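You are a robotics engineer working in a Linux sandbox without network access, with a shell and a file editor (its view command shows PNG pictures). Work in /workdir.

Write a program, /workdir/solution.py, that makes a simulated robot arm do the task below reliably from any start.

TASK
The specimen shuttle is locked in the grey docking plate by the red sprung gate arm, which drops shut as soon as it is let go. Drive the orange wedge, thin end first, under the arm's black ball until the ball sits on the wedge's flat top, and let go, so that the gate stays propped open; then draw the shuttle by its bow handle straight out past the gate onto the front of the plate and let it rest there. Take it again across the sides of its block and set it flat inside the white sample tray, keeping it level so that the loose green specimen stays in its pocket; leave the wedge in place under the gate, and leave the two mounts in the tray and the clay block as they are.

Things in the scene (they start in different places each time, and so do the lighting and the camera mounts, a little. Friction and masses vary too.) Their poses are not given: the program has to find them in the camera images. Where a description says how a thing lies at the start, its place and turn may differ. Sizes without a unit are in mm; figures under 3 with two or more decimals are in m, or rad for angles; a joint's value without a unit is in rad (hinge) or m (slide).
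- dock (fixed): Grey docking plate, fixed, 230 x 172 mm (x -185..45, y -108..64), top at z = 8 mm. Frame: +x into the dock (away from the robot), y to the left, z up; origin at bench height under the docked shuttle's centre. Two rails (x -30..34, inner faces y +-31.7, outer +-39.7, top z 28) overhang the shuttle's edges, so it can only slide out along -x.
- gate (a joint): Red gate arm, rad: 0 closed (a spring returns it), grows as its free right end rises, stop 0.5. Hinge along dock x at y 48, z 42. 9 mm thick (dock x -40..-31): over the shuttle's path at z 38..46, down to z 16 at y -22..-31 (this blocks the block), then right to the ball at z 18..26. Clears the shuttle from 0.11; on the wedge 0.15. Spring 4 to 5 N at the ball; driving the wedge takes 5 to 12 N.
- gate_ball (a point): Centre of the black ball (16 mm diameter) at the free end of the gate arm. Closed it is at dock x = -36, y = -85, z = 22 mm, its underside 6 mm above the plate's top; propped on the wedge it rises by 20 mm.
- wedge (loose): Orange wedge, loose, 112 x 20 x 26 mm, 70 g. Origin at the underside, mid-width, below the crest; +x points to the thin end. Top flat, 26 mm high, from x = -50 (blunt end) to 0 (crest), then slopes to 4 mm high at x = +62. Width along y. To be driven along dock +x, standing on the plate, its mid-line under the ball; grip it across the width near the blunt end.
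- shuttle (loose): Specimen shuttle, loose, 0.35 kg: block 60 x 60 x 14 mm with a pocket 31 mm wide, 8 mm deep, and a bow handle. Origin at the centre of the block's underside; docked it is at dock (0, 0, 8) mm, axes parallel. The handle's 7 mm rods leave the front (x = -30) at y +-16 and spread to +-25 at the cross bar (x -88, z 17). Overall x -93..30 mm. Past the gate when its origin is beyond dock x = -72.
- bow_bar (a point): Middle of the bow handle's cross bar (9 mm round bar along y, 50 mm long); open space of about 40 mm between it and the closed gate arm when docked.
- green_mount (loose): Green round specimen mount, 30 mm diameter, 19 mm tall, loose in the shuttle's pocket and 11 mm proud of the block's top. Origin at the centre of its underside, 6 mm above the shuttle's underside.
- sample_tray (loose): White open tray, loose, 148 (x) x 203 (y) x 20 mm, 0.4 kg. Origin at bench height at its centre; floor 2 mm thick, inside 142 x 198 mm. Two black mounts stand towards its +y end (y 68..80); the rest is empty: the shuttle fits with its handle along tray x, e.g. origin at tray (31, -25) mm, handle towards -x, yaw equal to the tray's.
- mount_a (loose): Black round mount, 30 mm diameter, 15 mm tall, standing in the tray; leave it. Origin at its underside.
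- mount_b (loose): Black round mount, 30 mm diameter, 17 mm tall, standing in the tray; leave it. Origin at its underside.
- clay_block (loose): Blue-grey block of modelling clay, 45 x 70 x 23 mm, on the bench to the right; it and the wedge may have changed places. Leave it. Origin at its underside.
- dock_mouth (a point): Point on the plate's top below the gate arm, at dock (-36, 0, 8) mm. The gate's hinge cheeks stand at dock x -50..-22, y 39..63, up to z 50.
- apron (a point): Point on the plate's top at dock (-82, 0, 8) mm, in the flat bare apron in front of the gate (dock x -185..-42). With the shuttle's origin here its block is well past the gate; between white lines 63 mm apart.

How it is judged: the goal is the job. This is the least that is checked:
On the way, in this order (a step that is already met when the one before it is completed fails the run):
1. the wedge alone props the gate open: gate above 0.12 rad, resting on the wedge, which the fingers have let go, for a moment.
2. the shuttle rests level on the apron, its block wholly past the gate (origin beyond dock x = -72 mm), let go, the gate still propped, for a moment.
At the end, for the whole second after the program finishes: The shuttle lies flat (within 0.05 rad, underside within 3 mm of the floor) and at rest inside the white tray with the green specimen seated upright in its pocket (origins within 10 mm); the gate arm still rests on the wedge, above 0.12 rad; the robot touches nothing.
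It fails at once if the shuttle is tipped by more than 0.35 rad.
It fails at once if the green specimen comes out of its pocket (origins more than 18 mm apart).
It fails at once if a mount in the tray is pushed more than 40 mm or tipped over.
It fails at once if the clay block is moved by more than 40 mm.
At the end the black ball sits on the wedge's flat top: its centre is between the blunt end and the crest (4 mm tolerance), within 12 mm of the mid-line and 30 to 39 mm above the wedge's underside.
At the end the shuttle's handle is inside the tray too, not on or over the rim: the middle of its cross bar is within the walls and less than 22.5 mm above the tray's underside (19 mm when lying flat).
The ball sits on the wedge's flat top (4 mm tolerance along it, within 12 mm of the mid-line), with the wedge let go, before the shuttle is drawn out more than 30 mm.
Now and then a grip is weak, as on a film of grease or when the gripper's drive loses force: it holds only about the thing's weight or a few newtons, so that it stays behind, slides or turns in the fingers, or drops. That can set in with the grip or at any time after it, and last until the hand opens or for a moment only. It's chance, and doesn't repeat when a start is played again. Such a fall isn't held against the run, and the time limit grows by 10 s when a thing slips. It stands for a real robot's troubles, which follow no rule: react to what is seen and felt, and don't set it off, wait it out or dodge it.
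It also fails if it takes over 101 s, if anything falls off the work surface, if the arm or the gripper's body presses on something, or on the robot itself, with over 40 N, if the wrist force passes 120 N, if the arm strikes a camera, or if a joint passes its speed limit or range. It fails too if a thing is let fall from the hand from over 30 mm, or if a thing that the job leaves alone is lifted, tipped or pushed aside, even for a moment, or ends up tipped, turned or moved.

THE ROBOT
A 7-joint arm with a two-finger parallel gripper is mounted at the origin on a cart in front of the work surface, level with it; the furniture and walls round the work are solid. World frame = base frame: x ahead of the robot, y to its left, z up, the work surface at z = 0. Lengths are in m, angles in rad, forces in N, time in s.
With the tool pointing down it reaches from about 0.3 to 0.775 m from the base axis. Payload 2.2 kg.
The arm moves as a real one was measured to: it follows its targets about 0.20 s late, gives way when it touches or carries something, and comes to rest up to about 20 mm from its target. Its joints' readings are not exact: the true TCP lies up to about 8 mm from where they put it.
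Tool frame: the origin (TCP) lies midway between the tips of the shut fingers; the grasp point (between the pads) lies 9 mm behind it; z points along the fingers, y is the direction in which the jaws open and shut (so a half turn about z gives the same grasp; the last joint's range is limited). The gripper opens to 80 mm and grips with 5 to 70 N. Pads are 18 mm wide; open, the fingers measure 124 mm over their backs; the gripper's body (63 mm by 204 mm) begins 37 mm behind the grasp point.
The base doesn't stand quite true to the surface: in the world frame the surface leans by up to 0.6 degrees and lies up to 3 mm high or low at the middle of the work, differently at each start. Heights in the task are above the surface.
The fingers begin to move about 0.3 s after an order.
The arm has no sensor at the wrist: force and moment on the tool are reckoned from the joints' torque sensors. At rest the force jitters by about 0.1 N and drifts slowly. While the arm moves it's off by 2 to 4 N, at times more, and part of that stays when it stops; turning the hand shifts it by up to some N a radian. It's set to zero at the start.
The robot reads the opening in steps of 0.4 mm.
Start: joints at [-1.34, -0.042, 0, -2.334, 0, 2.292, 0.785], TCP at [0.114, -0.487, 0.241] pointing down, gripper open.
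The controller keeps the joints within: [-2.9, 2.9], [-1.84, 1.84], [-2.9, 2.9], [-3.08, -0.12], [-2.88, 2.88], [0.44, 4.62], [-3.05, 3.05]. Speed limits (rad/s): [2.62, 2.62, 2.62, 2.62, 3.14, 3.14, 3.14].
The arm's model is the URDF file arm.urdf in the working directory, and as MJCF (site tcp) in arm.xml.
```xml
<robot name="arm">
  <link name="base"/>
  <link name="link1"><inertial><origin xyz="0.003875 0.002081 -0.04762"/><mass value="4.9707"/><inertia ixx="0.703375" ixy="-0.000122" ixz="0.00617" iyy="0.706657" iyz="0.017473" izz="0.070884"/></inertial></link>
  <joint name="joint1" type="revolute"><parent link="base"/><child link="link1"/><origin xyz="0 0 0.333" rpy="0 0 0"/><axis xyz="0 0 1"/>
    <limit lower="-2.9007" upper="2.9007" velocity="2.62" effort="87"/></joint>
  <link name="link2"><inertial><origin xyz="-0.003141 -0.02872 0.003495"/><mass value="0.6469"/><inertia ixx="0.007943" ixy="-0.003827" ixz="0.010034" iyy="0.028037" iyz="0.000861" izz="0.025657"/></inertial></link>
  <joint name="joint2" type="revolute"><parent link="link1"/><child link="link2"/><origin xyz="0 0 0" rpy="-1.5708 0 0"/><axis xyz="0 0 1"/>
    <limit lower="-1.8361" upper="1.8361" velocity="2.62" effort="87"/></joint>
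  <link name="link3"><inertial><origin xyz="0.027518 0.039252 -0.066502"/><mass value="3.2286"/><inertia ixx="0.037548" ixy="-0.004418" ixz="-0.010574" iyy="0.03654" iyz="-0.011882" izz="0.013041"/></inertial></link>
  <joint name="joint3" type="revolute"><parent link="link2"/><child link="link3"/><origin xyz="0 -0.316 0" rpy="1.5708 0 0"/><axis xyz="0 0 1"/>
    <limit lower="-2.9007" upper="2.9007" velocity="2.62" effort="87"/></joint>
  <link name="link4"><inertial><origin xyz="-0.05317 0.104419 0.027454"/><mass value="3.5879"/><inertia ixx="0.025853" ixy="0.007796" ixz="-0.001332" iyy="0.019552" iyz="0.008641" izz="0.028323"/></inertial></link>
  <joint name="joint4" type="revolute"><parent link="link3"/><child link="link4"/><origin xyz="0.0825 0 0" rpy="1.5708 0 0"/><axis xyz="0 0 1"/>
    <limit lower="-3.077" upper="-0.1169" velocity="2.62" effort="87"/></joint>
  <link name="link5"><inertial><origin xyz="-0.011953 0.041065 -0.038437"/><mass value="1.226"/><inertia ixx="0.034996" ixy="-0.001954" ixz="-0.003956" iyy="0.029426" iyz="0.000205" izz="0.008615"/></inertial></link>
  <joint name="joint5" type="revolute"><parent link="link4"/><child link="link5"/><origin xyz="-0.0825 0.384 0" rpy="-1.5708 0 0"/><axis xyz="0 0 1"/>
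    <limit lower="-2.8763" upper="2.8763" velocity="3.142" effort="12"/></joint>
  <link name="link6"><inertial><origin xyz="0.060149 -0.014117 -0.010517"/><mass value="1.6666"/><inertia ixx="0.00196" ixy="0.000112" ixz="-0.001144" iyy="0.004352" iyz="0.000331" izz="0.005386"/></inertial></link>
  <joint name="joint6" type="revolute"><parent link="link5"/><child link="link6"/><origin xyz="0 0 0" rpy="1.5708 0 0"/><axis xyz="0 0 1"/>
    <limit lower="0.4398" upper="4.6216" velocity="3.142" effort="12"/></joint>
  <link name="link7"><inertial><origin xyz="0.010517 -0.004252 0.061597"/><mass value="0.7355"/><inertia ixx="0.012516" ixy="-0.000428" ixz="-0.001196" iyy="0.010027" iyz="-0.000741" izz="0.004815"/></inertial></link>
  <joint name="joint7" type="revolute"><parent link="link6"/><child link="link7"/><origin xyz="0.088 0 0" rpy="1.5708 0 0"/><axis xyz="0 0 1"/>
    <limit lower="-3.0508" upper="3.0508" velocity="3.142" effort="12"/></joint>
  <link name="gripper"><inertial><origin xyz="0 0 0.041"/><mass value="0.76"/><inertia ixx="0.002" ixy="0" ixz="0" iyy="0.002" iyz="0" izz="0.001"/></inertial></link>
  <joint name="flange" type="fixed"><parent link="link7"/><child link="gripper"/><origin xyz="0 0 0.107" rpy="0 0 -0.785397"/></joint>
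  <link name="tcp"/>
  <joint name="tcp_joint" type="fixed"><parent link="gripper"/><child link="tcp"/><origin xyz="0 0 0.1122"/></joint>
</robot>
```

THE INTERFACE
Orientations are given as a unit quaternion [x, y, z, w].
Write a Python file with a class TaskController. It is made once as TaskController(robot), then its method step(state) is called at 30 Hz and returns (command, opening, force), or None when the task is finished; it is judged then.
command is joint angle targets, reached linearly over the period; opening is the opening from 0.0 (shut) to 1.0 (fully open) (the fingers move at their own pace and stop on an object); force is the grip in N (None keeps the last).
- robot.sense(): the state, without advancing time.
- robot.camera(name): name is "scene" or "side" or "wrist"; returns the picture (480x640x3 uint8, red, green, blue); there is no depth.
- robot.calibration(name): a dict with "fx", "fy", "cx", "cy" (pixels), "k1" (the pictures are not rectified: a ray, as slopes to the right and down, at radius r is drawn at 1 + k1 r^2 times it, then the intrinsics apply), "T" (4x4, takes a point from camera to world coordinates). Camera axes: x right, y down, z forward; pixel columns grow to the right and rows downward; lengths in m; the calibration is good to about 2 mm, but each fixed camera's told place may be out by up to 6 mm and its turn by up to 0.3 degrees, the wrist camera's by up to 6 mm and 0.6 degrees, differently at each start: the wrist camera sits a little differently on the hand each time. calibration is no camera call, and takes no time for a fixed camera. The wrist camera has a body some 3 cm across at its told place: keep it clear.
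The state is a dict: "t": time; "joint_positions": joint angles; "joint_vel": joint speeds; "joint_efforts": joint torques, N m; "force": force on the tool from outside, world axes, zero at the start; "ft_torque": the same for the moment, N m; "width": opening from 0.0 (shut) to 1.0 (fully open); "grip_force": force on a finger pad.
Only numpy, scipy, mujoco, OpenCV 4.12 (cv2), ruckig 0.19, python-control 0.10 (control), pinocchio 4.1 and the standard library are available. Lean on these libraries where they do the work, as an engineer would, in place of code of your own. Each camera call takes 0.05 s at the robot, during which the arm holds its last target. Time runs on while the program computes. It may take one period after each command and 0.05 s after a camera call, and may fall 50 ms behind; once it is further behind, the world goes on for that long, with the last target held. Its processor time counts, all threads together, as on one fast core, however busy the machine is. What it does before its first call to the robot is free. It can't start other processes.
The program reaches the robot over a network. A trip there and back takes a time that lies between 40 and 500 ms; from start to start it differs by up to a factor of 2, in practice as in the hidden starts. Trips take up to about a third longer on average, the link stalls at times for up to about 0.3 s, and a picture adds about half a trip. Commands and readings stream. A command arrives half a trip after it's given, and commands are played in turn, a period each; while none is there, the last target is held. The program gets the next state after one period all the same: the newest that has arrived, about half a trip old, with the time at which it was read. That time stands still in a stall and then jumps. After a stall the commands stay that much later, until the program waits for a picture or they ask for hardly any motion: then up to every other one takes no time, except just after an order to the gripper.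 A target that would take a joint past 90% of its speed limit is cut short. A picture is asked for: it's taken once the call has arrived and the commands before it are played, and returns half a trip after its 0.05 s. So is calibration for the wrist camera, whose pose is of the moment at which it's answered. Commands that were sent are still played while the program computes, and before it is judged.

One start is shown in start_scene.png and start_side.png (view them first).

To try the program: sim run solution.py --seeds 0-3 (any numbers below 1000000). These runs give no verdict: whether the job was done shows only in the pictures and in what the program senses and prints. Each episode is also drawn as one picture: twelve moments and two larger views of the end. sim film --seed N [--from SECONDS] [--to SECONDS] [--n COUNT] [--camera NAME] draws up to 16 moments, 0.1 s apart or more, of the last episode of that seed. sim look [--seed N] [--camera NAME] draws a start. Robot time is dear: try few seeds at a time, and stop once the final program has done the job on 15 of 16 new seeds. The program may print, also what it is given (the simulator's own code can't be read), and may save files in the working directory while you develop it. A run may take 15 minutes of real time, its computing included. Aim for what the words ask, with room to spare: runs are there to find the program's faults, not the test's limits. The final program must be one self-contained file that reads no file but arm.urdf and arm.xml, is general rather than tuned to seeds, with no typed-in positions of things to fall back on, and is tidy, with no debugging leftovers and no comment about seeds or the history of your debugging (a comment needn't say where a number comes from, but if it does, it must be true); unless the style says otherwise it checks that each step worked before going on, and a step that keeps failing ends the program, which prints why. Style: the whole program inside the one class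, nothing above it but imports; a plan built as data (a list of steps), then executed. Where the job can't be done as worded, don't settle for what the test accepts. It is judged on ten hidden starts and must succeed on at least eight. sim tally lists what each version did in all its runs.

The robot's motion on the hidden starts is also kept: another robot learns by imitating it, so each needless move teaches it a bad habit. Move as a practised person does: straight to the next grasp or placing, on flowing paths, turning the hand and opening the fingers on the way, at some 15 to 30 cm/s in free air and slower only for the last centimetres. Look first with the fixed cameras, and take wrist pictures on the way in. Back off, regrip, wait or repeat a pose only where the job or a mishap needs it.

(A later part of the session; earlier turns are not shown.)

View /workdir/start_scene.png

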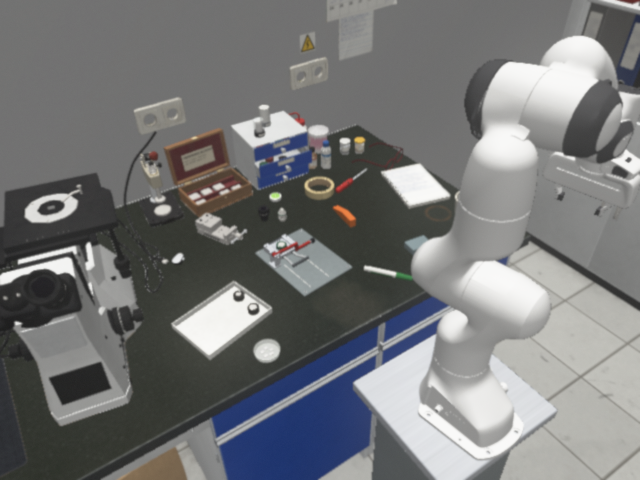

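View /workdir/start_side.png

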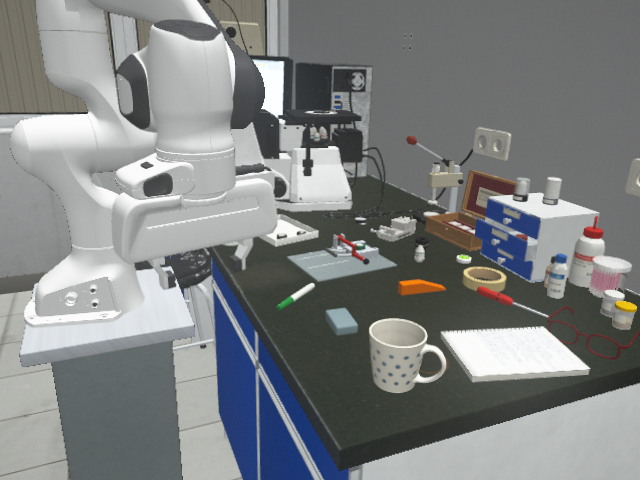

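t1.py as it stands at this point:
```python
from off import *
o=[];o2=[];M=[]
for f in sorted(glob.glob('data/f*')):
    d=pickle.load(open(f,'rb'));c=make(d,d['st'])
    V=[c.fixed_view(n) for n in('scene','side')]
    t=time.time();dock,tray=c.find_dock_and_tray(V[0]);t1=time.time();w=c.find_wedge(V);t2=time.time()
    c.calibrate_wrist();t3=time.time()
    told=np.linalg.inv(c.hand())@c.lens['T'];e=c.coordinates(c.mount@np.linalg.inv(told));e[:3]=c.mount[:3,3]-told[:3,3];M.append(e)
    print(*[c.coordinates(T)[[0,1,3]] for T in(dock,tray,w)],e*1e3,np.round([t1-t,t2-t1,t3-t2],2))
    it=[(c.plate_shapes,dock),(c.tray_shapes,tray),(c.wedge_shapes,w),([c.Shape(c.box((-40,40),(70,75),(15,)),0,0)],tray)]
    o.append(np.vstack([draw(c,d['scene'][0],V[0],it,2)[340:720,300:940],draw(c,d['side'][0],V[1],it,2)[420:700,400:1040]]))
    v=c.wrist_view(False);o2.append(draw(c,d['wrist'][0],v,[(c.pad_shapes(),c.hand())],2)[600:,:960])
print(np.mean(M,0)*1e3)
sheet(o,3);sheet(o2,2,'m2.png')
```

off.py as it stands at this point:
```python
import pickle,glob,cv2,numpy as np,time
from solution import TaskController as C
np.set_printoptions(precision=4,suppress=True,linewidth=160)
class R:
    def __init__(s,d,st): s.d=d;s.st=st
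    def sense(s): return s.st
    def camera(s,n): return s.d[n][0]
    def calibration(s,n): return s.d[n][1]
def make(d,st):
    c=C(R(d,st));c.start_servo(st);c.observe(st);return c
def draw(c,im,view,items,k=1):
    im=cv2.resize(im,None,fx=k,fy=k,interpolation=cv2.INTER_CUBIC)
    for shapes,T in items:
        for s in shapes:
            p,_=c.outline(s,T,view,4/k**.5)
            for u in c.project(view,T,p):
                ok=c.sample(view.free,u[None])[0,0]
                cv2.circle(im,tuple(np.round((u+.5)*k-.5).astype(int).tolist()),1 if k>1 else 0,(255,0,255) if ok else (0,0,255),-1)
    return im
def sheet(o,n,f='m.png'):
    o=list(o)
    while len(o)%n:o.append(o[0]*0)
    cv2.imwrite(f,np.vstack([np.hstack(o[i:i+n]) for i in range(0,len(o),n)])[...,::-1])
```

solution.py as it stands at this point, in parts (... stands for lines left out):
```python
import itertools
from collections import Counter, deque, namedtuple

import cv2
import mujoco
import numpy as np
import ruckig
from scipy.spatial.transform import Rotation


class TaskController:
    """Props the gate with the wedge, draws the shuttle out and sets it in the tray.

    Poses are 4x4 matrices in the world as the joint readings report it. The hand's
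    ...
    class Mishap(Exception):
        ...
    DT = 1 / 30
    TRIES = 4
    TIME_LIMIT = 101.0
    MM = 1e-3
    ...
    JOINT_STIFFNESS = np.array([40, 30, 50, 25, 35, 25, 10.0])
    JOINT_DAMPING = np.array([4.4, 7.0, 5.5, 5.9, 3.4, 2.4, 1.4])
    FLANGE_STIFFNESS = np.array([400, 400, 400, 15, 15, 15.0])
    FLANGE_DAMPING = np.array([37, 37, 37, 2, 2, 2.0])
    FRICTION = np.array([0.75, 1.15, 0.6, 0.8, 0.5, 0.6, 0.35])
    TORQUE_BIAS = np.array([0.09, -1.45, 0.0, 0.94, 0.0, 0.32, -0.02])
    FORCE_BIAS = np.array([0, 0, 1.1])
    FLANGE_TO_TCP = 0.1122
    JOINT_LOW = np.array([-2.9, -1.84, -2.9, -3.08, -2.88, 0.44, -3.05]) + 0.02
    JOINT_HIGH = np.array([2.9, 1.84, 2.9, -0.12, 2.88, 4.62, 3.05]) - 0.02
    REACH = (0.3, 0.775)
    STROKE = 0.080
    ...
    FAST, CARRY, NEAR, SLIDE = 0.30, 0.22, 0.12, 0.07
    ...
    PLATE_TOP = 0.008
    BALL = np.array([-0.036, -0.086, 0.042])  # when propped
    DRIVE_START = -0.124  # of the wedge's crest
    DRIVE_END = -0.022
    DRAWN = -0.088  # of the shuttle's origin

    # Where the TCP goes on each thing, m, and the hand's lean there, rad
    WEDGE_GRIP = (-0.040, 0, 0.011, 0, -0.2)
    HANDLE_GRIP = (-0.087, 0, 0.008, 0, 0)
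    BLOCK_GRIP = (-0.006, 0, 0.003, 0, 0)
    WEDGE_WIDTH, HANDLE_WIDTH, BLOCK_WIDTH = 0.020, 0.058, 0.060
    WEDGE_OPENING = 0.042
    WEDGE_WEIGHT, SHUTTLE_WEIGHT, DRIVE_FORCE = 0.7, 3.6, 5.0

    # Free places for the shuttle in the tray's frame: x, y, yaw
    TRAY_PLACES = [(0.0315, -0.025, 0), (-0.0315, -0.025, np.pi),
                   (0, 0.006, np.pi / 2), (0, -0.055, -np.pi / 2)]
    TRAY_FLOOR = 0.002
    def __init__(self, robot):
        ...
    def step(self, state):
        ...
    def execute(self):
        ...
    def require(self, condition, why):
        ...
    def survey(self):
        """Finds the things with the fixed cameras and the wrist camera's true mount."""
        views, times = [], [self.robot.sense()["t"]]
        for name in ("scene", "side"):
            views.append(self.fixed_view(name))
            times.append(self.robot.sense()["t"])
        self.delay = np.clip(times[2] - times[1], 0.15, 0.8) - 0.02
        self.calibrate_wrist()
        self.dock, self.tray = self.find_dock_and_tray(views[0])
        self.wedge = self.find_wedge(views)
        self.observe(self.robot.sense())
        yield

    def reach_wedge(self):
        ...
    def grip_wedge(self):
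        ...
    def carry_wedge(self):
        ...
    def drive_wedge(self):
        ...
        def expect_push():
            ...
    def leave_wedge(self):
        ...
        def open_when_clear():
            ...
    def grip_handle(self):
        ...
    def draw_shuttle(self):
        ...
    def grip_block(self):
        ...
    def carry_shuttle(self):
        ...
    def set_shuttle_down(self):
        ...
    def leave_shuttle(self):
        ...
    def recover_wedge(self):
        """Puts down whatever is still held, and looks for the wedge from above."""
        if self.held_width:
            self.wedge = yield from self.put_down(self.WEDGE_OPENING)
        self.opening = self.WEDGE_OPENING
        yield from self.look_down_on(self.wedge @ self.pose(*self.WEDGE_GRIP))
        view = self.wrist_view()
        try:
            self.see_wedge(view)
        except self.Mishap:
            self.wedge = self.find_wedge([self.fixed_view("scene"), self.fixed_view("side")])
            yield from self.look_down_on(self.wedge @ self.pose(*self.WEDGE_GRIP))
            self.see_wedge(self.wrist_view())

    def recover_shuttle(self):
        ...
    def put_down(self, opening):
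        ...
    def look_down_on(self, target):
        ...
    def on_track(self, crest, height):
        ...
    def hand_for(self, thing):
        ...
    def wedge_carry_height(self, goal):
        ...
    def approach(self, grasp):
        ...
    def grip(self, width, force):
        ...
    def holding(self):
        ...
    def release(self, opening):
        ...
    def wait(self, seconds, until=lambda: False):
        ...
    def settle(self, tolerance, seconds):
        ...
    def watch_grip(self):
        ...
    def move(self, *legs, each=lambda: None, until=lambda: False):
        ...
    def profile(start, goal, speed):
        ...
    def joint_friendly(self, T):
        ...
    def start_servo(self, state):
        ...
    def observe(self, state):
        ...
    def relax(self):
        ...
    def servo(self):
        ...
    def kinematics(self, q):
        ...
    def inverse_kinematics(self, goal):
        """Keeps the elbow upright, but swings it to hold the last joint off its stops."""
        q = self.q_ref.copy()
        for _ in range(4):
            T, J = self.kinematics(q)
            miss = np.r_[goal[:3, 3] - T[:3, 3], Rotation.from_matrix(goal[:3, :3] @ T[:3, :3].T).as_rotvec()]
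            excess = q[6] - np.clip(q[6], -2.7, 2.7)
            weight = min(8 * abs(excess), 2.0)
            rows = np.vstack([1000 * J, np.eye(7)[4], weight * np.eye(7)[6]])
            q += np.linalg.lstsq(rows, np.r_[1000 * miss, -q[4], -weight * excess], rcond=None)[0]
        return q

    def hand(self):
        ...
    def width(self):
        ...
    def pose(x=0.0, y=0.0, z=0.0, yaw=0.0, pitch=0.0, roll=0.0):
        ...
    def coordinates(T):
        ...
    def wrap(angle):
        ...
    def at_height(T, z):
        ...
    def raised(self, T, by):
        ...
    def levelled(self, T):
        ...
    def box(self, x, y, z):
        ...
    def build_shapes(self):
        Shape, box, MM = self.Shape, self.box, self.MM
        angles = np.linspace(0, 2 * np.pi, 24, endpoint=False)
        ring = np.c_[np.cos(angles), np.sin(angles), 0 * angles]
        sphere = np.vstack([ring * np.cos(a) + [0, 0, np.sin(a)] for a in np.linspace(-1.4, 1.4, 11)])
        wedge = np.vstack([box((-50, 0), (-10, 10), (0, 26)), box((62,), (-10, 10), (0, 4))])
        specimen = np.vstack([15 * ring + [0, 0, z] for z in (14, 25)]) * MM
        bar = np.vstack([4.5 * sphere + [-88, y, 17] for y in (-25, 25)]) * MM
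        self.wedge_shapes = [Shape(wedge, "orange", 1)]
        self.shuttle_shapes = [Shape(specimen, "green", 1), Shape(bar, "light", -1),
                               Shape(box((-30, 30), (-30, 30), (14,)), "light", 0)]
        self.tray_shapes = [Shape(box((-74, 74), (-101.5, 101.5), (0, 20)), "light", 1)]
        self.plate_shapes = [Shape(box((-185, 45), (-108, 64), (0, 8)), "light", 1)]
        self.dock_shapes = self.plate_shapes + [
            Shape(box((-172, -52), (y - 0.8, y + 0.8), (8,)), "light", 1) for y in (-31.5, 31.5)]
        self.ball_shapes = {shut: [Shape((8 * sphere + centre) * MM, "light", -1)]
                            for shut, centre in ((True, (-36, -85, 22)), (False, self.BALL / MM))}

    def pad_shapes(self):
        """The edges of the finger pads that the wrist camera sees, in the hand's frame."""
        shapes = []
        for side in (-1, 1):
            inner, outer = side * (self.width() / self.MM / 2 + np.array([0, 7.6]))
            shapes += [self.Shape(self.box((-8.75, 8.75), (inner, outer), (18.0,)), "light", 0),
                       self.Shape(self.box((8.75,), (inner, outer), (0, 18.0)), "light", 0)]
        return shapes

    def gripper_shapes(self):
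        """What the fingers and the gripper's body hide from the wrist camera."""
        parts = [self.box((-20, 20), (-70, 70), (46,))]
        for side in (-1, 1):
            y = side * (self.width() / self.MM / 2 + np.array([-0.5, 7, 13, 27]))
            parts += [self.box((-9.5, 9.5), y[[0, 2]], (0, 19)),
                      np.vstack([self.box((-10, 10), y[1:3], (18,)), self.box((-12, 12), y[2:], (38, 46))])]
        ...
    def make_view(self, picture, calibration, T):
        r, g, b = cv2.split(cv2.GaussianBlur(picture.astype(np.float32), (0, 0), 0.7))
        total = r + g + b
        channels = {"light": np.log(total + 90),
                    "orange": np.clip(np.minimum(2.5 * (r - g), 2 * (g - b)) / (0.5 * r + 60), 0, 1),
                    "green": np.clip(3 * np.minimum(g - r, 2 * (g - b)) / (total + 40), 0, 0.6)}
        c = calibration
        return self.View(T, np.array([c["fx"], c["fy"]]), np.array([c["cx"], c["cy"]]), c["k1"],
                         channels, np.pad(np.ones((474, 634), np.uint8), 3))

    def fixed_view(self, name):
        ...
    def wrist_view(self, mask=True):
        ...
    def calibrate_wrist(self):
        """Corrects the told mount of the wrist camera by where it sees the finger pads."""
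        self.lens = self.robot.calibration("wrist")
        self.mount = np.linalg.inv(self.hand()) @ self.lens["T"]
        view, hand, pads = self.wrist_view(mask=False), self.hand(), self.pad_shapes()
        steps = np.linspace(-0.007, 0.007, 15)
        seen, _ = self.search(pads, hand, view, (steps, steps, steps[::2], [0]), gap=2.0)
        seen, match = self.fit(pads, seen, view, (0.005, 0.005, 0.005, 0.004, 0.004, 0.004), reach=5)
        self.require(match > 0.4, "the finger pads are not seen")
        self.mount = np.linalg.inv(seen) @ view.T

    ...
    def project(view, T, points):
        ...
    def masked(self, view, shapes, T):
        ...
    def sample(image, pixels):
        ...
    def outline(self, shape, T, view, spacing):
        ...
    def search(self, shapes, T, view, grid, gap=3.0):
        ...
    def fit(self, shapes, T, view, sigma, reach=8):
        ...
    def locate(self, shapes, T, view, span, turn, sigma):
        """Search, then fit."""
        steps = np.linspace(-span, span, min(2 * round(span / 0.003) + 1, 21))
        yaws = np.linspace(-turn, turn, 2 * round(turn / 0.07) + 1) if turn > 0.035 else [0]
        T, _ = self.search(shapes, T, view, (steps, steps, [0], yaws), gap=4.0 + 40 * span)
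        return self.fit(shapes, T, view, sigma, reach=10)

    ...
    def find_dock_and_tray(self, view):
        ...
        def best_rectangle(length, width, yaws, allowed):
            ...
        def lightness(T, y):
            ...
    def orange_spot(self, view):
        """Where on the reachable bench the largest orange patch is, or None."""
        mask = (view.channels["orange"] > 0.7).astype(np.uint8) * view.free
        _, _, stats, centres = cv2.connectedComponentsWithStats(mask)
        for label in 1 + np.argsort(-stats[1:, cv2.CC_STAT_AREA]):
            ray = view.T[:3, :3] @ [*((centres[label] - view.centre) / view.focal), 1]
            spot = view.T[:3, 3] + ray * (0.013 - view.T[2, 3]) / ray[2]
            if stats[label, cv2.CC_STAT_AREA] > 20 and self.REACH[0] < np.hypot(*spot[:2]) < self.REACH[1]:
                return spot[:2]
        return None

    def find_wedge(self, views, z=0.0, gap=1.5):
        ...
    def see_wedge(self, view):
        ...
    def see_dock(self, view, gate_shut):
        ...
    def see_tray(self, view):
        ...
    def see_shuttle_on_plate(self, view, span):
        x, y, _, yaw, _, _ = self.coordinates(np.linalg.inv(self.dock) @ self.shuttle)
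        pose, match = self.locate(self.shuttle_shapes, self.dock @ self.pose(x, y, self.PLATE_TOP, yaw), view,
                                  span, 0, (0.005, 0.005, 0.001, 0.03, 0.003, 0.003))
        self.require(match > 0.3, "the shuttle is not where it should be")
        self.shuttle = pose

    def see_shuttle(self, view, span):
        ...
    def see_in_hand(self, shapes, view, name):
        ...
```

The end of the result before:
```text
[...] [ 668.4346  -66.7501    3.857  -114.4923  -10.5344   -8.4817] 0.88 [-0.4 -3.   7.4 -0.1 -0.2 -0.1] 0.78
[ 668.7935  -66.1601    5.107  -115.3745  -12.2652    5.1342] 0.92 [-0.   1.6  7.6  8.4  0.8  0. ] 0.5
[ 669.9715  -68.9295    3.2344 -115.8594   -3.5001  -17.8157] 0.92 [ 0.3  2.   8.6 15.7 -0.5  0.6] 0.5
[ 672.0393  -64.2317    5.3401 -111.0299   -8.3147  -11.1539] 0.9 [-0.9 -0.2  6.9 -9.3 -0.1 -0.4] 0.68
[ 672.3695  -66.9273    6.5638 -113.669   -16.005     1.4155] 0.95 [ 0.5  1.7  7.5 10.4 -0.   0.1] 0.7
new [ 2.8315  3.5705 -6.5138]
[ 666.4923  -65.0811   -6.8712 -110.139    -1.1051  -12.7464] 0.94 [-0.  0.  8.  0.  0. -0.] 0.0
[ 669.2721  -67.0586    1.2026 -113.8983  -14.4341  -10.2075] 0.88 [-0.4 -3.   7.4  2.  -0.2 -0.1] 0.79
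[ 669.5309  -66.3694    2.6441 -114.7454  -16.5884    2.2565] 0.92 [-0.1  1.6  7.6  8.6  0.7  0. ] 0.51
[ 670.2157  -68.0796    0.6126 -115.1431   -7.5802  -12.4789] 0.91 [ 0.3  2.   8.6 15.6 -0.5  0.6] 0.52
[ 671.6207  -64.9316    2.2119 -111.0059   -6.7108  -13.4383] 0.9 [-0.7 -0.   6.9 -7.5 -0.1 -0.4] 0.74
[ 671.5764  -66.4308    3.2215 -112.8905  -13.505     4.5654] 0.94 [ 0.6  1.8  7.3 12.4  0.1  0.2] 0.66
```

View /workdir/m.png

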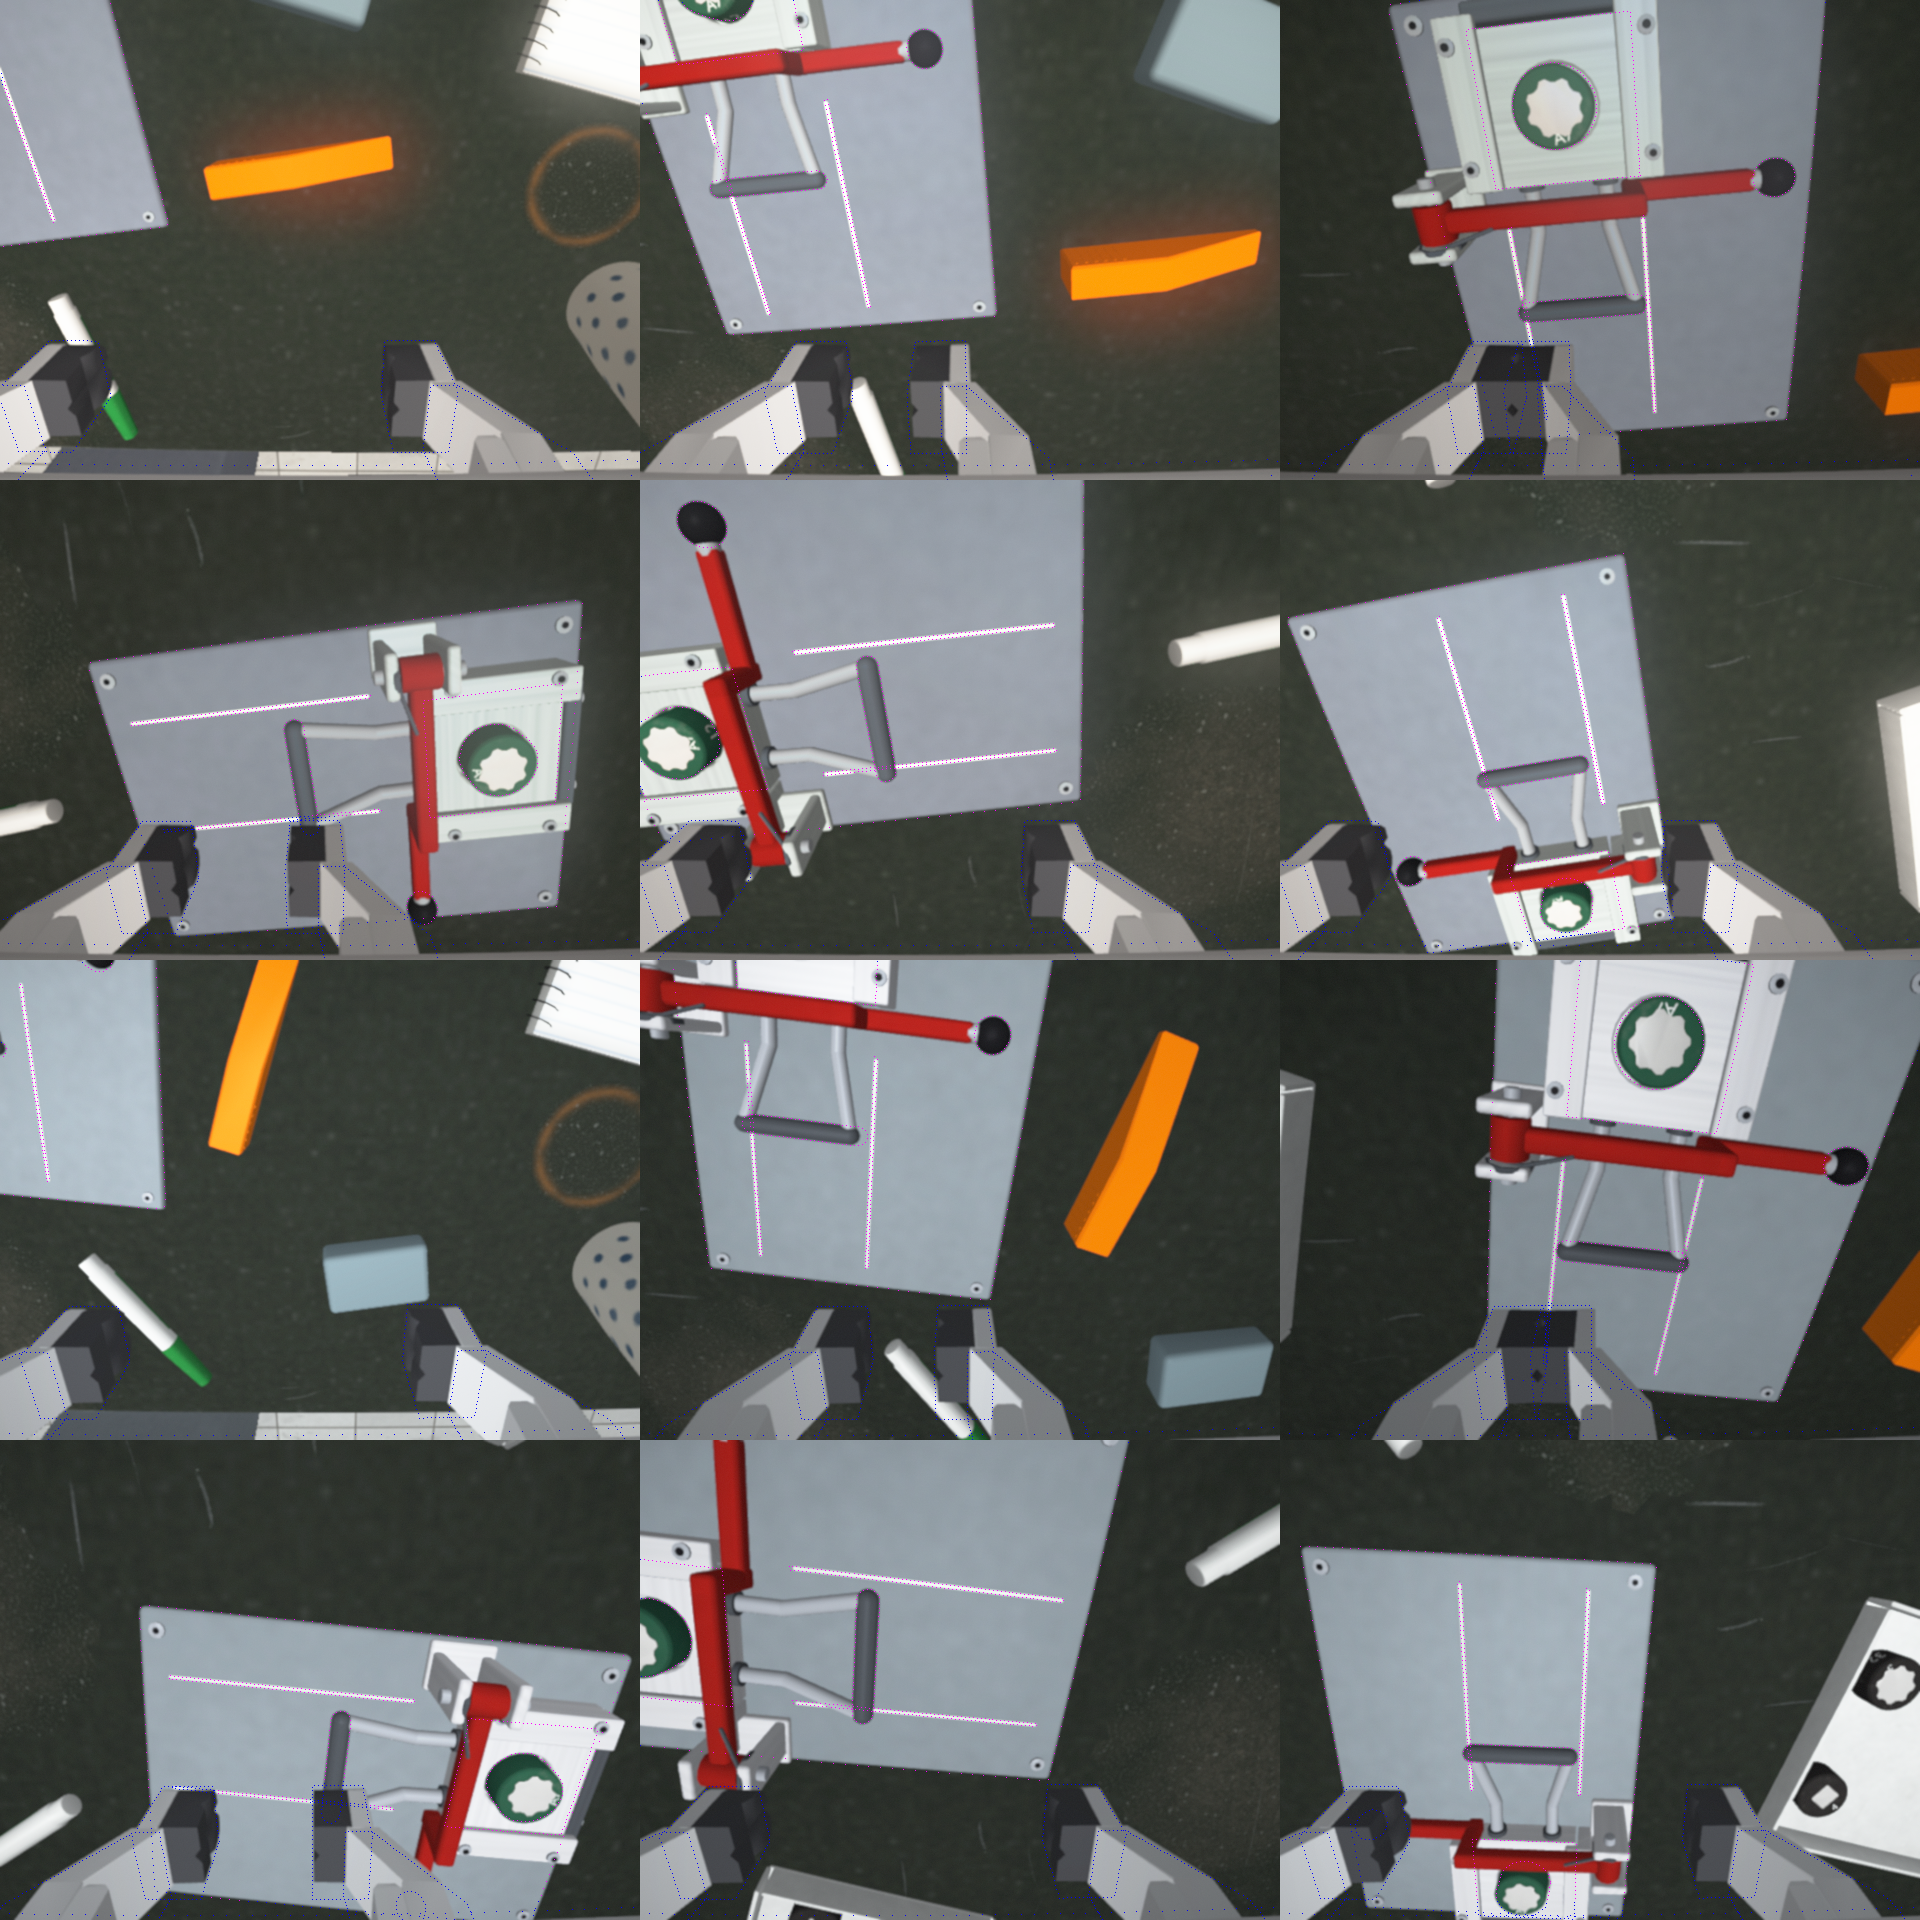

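```bash
cd /workdir; cat > ed.py <<'E'
def sub(*pairs):
    s=open('/workdir/solution.py').read()
    for a,b in pairs:
        assert s.count(a)==1,(s.count(a),a)
        s=s.replace(a,b)
    open('/workdir/solution.py','w').write(s)
def meth(name,new):
    import re
    s=open('/workdir/solution.py').read()
    m=re.search(r'    def %s\(.*?\n(?=\n    (def |@|# ---)|\Z)'%name,s,re.S)
    open('/workdir/solution.py','w').write(s[:m.start()]+new.strip('\n')+'\n'+s[m.end():])
E
python - <<'E'
from ed import *
meth('pad_shapes','''
    def pad_shapes(self):
        """The faces of the finger pads that the wrist camera sees, in the hand's frame."""
        shapes = []
        for side in (-1, 1):
            y = side * (self.width() / self.MM / 2 + np.array([-0.5, 7.6, 8.6, 8.95]))
            top = self.box((-8.8, 8.8), y[[0, 1]], (18.5,))
            front = np.vstack([self.box((8.8,), y[[0, 2]], (18.5,)), self.box((8.1,), y[[0, 3]], (3.6,))])
            shapes += [self.Shape(top, "light", 0), self.Shape(front, "light", 0)]
        return shapes
''')
meth('search','''
    def contrast(self, shapes, T, view, shifts, gap):
        """How well the outline parts inside from outside, for each shift of T in the world."""
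        score, count = np.zeros(len(shifts)), 0
        for shape in shapes:
            points, normals = self.outline(shape, T, view, 3 * gap)
            pixels = self.project(view, T, points + (shifts @ T[:3, :3])[:, None])
            image = view.channels[shape.channel]
            step = self.sample(image, pixels - gap * normals) - self.sample(image, pixels + gap * normals)
            step = shape.sign * step if shape.sign else abs(step)
            score += (np.tanh(step / 0.4) * self.sample(view.free, pixels)).sum(1)
            count += len(points)
        return score / count

    def search(self, shapes, T, view, grid, gap):
        """The pose near T, on a grid of x, y, z and yaw, whose outline has most contrast."""
        shifts = np.stack(np.meshgrid(*grid[:3]), -1).reshape(-1, 3)
        turned = [T @ self.pose(yaw=yaw) for yaw in grid[3]]
        scores = np.array([self.contrast(shapes, pose, view, shifts, gap) for pose in turned])
        turn, shift = np.unravel_index(scores.argmax(), scores.shape)
        return self.pose(*shifts[shift]) @ turned[turn]
''')
meth('find_wedge','''
    def find_wedge(self, views, z=0.0, gap=2.0):
        """Tries every yaw round the orange patch; the views need only agree to a centimetre."""
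        spots = [spot for view in views if (spot := self.orange_spot(view)) is not None]
        self.require(spots, "the wedge is not seen")
        steps = np.linspace(-0.056, 0.056, 29)
        shifts = np.stack(np.meshgrid(steps, steps, [0]), -1).reshape(-1, 3)
        turned = [self.pose(*np.mean(spots, 0), z, yaw) for yaw in np.arange(0, 2 * np.pi, np.pi / 18)]
        scores = np.array([[self.contrast(self.wedge_shapes, T, view, shifts, gap) for T in turned]
                           for view in views]).reshape(len(views), len(turned), len(steps), len(steps))
        lenient = maximum_filter(scores, (1, 1, 7, 7))
        votes = (scores + lenient.sum(0) - lenient).reshape(len(views), len(turned), -1)
        found = []
        for view, vote in zip(views, votes):
            turn, shift = np.unravel_index(vote.argmax(), vote.shape)
            found.append(self.fit(self.wedge_shapes, self.pose(*shifts[shift]) @ turned[turn], view,
                                  (0.006, 0.006, 1e-4, 0.1, 1e-4, 1e-4), reach=round(2 * gap)))
        return max(found, key=lambda result: result[1])[0]
''')
sub(("seen, _ = self.search(pads","seen = self.search(pads"),("T, _ = self.search(","T = self.search("),
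("from scipy.spatial","from scipy.ndimage import maximum_filter\nfrom scipy.spatial"),
("""        pose, match = self.locate(self.shuttle_shapes, self.dock @ self.pose(x, y, self.PLATE_TOP, yaw), view,
""","""        shapes = self.shuttle_shapes if x < -0.06 else self.shuttle_shapes[:2]  # the rails hide the block's edges
        pose, match = self.locate(shapes, self.dock @ self.pose(x, y, self.PLATE_TOP, yaw), view,
"""),("BLOCK_GRIP = (-0.006, 0, 0.003","BLOCK_GRIP = (-0.006, 0, 0.0035"),
("(-172, -52)","(-172, -52)"))
E
python t1.py; cat > t3.py <<'E'
from off import *
for f in sorted(glob.glob('data/s*')):
    log,p=pickle.load(open(f,'rb'))
    d={x[0]:(x[1],x[4]) for x in p[:3]};c=make(d,p[0][3]);list(c.survey());w=c.wedge;print(c.coordinates(w))
    for x in p[3:5]:
        c.robot.st=x[3];d['wrist']=(x[1],None);c.wedge=w;t=time.time();c.see_wedge(c.wrist_view());print(c.coordinates(c.wedge),time.time()-t)
    # IK over the yaws
c=make(d,p[0][3])
for x,y in((.42,-.35),(.68,-.2),(.5,-.15)):
  for sg in(1,-1):
    c.q_ref=p[0][3]['joint_positions'].copy();mid=np.arctan2(y,x)+np.pi/4
    for u in np.linspace(0,1,100):
        c.q_ref=c.inverse_kinematics(c.pose(x,y,.02,mid+sg*np.pi*u,-.2))
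    print(c.q_ref)
E
python t3.py
```

```text
[ 0.6595 -0.0254  0.1043] [0.5929 0.2738 0.2905] [ 0.5248 -0.246  -1.4171] [ 2.2492 -2.8083 -2.2439 -2.2763 -0.3396 -3.1683] [0.16 0.1  0.03]
[0.6328 0.0149 0.013 ] [ 0.5129  0.3477 -1.0136] [ 0.4823 -0.2475  2.6054] [-0.6394  1.4603 -3.7035 -2.1283 -0.4064 -3.0578] [0.16 0.11 0.03]
[ 0.6698  0.0334 -0.1045] [ 0.5691  0.2629 -0.0579] [ 0.6717 -0.1948  0.2007] [ 4.5321  1.7316 -0.6     3.6074 -0.0848  2.2483] [0.15 0.09 0.03]
[ 0.6604 -0.0648 -0.125 ] [0.6128 0.2011 2.7796] [ 0.5509 -0.2148 -0.3267] [ 2.9898  3.2675 -3.2484 -4.3079 -0.3322 -5.0886] [0.14 0.09 0.03]
[ 0.6602 -0.0228 -0.0245] [0.5463 0.2938 0.7721] [ 0.5188 -0.2004  2.4358] [-0.1808  3.0185 -5.4301 -2.7396 -0.7105 -3.6245] [0.13 0.09 0.03]
[ 0.6149  0.0448 -0.051 ] [0.527  0.2293 1.5187] [ 0.5152 -0.2012 -0.3888] [-3.9414  2.4924  1.567   2.3965 -0.212   1.068 ] [0.13 0.09 0.03]
[ 0.668  -0.0213 -0.0976] [0.5261 0.2426 2.9392] [ 0.4131 -0.3459 -2.0695] [-0.8715  1.1647  3.5414 -3.5476 -0.7899 -3.3293] [0.14 0.1  0.03]
[ 0.6324  0.0415 -0.0739] [0.5236 0.3006 0.603 ] [ 0.5233 -0.2863  2.2776] [-0.0501 -0.6843 -2.3278 -2.8141 -1.1174 -2.9131] [0.13 0.1  0.03]
[0.5662 0.0455 0.0646] [0.497  0.2557 0.1311] [ 0.4905 -0.1825 -2.2521] [ 1.3809 -1.1657 -2.461   4.2297 -0.1503  2.8585] [0.17 0.11 0.03]
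[0.5995 0.0279 0.0703] [0.6136 0.2365 1.4896] [ 0.631  -0.2534 -1.0924] [ 0.3353  3.3976 -2.832   0.6872  0.3906 -0.3607] [0.16 0.1  0.03]
[ 0.6585 -0.0182 -0.0887] [0.5466 0.2439 0.458 ] [ 0.5159 -0.2987 -1.752 ] [ 3.6936 -2.4309  1.3902 -3.0596  0.1443 -3.9207] [0.15 0.1  0.03]
[ 0.6866 -0.1253 -0.1141] [0.5427 0.2361 3.073 ] [ 0.4216 -0.2975  2.802 ] [ 4.9461  2.4358  0.7808  3.5974 -0.3472  2.0301] [0.15 0.11 0.03]
[ 1.2037  0.9899 -1.2973 -0.5296 -0.3296 -1.4382]
[ 0.5247 -0.2478 -0.     -1.4201 -0.      0.    ]
[ 0.5246 -0.2509  0.0038 -1.4468 -0.0072 -0.0047] 0.013726472854614258
[ 0.5259 -0.2501  0.003  -1.4425 -0.026  -0.0041] 0.014753103256225586
[ 0.5582 -0.2167 -0.     -0.3342 -0.      0.    ]
[ 0.5642 -0.2231  0.0095 -0.3297 -0.0006 -0.0045] 0.01304936408996582
[ 0.5658 -0.22    0.0054 -0.3366 -0.0122 -0.0041] 0.012491941452026367
[-1496.1547   165.7376 -1806.6056   -89.144     -0.      -208.3982     0.0657]
[-757.4802  393.486  3735.7747  -36.5544   -0.4725  -42.841     3.0205]
[ 15.3908 -52.1542 -22.3424  25.4962   0.2036   1.3928  -3.0632]
[ 2908.3831  -454.3485 -1695.8871  -312.9064     0.       342.4061    -3.9066]
[ 213.2474   84.1577 -191.8501  -20.2042    0.       24.1518    0.069 ]
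[ 282.3624   52.7417 -235.8324   -7.6379    0.        5.3023    0.069 ]
```

```bash
cd /workdir; python - <<'E'
from ed import *
sub(('''np.clip(np.minimum(2.5 * (r - g), 2 * (g - b)) / (0.5 * r + 60), 0, 1),''','''np.clip(np.minimum(r - b, 4 * np.minimum(r - g, g - b)) / 200, 0, None),'''),
('["orange"] > 0.7','["orange"] > 0.5'),
("np.eye(7)[4], weight * np.eye(7)[6]])","0.3 * np.eye(7)[2], weight * np.eye(7)[6]])"),
("1000 * miss, -q[4], -weight","1000 * miss, -0.3 * q[2], -weight"))
s=open('t3.py').read()
s=s.replace("""    for u in np.linspace(0,1,100):
        c.q_ref=c.inverse_kinematics(c.pose(x,y,.02,mid+sg*np.pi*u,-.2))
    print(c.q_ref)""","""    Q=[]
    for u in np.linspace(0,1,100):
        c.q_ref=c.inverse_kinematics(c.pose(*(c.reference*(1-u)+u*np.array([x,y,.02,mid+sg*np.pi,-.2,0]))));Q.append(c.q_ref)
    print(c.q_ref,np.abs(np.diff(Q,axis=0)).max(0)*30)""")
open('t3.py','w').write(s)
E
python t1.py | cut -c1-85; python t3.py
```

```text
[ 0.6595 -0.0254  0.1043] [0.5929 0.2738 0.2905] [ 0.523  -0.2362 -1.414 ] [ 2.2492 -
[0.6328 0.0149 0.013 ] [ 0.5129  0.3477 -1.0136] [ 0.4895 -0.238   2.5853] [-0.6394  
[ 0.6698  0.0334 -0.1045] [ 0.5691  0.2629 -0.0579] [ 0.6574 -0.1906  0.1994] [ 4.532
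[ 0.6604 -0.0648 -0.125 ] [0.6128 0.2011 2.7796] [ 0.55   -0.2141 -0.3507] [ 2.9898  
[ 0.6602 -0.0228 -0.0245] [0.5463 0.2938 0.7721] [ 0.522  -0.2152  2.418 ] [-0.1808  
[ 0.6149  0.0448 -0.051 ] [0.527  0.2293 1.5187] [ 0.5144 -0.2021 -0.3884] [-3.9414  
[ 0.668  -0.0213 -0.0976] [0.5261 0.2426 2.9392] [ 0.4144 -0.3433 -2.043 ] [-0.8715  
[ 0.6324  0.0415 -0.0739] [0.5236 0.3006 0.603 ] [ 0.5242 -0.2881  2.2965] [-0.0501 -
[0.5662 0.0455 0.0646] [0.497  0.2557 0.1311] [ 0.4984 -0.1888 -2.2277] [ 1.3809 -1.1
[0.5995 0.0279 0.0703] [0.6136 0.2365 1.4896] [ 0.6303 -0.2531 -1.0986] [ 0.3353  3.3
[ 0.6585 -0.0182 -0.0887] [0.5466 0.2439 0.458 ] [ 0.5169 -0.302  -1.7533] [ 3.6936 -
[ 0.6866 -0.1253 -0.1141] [0.5427 0.2361 3.073 ] [ 0.4229 -0.2982  2.7926] [ 4.9461  
[ 1.2037  0.9899 -1.2973 -0.5296 -0.3296 -1.4382]
[ 0.5231 -0.2363  0.     -1.4139  0.     -0.    ]
[ 0.5245 -0.2511  0.0028 -1.4479 -0.0071 -0.0055] 0.013979673385620117
[ 0.5258 -0.2502  0.0025 -1.4429 -0.0255 -0.0044] 0.013445138931274414
[ 0.55   -0.2141  0.     -0.3514 -0.      0.    ]
[ 0.5632 -0.2217  0.0043 -0.3282 -0.0003 -0.0023] 0.012736082077026367
[ 0.5655 -0.2211  0.0033 -0.3379 -0.0123 -0.006 ] 0.013312578201293945
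[-1.0044  0.5898  0.3251 -2.0669 -0.5254  2.4575 -2.7229] [1.736  0.329  1.8798 0.2401 2.1443 0.2678 1.3222]
[ 0.3878  0.6535 -1.0145 -2.1405  0.6813  2.5272  2.7387] [2.5791 0.4333 2.28   0.257  1.5783 0.2677 0.9062]
[-0.6981  0.9932  0.6095 -1.3021 -0.7442  2.0723 -2.7307] [2.0283 0.7821 3.1916 0.9093 3.3558 0.6277 1.268 ]
[ 0.5663  1.0231 -1.0565 -1.4427  0.8455  2.1685  2.7478] [1.8401 0.6696 1.6809 0.7311 1.5149 0.5491 0.925 ]
[-0.5741  0.5438  0.2892 -2.159  -0.5058  2.5045 -2.726 ] [1.6528 0.3922 1.8373 0.378  2.1224 0.298  1.3233]
[ 0.9205  0.5435 -1.1175 -2.2664  0.6591  2.5919  2.7463] [3.6025 0.4699 3.1419 0.358  1.6765 0.3461 0.9656]
```

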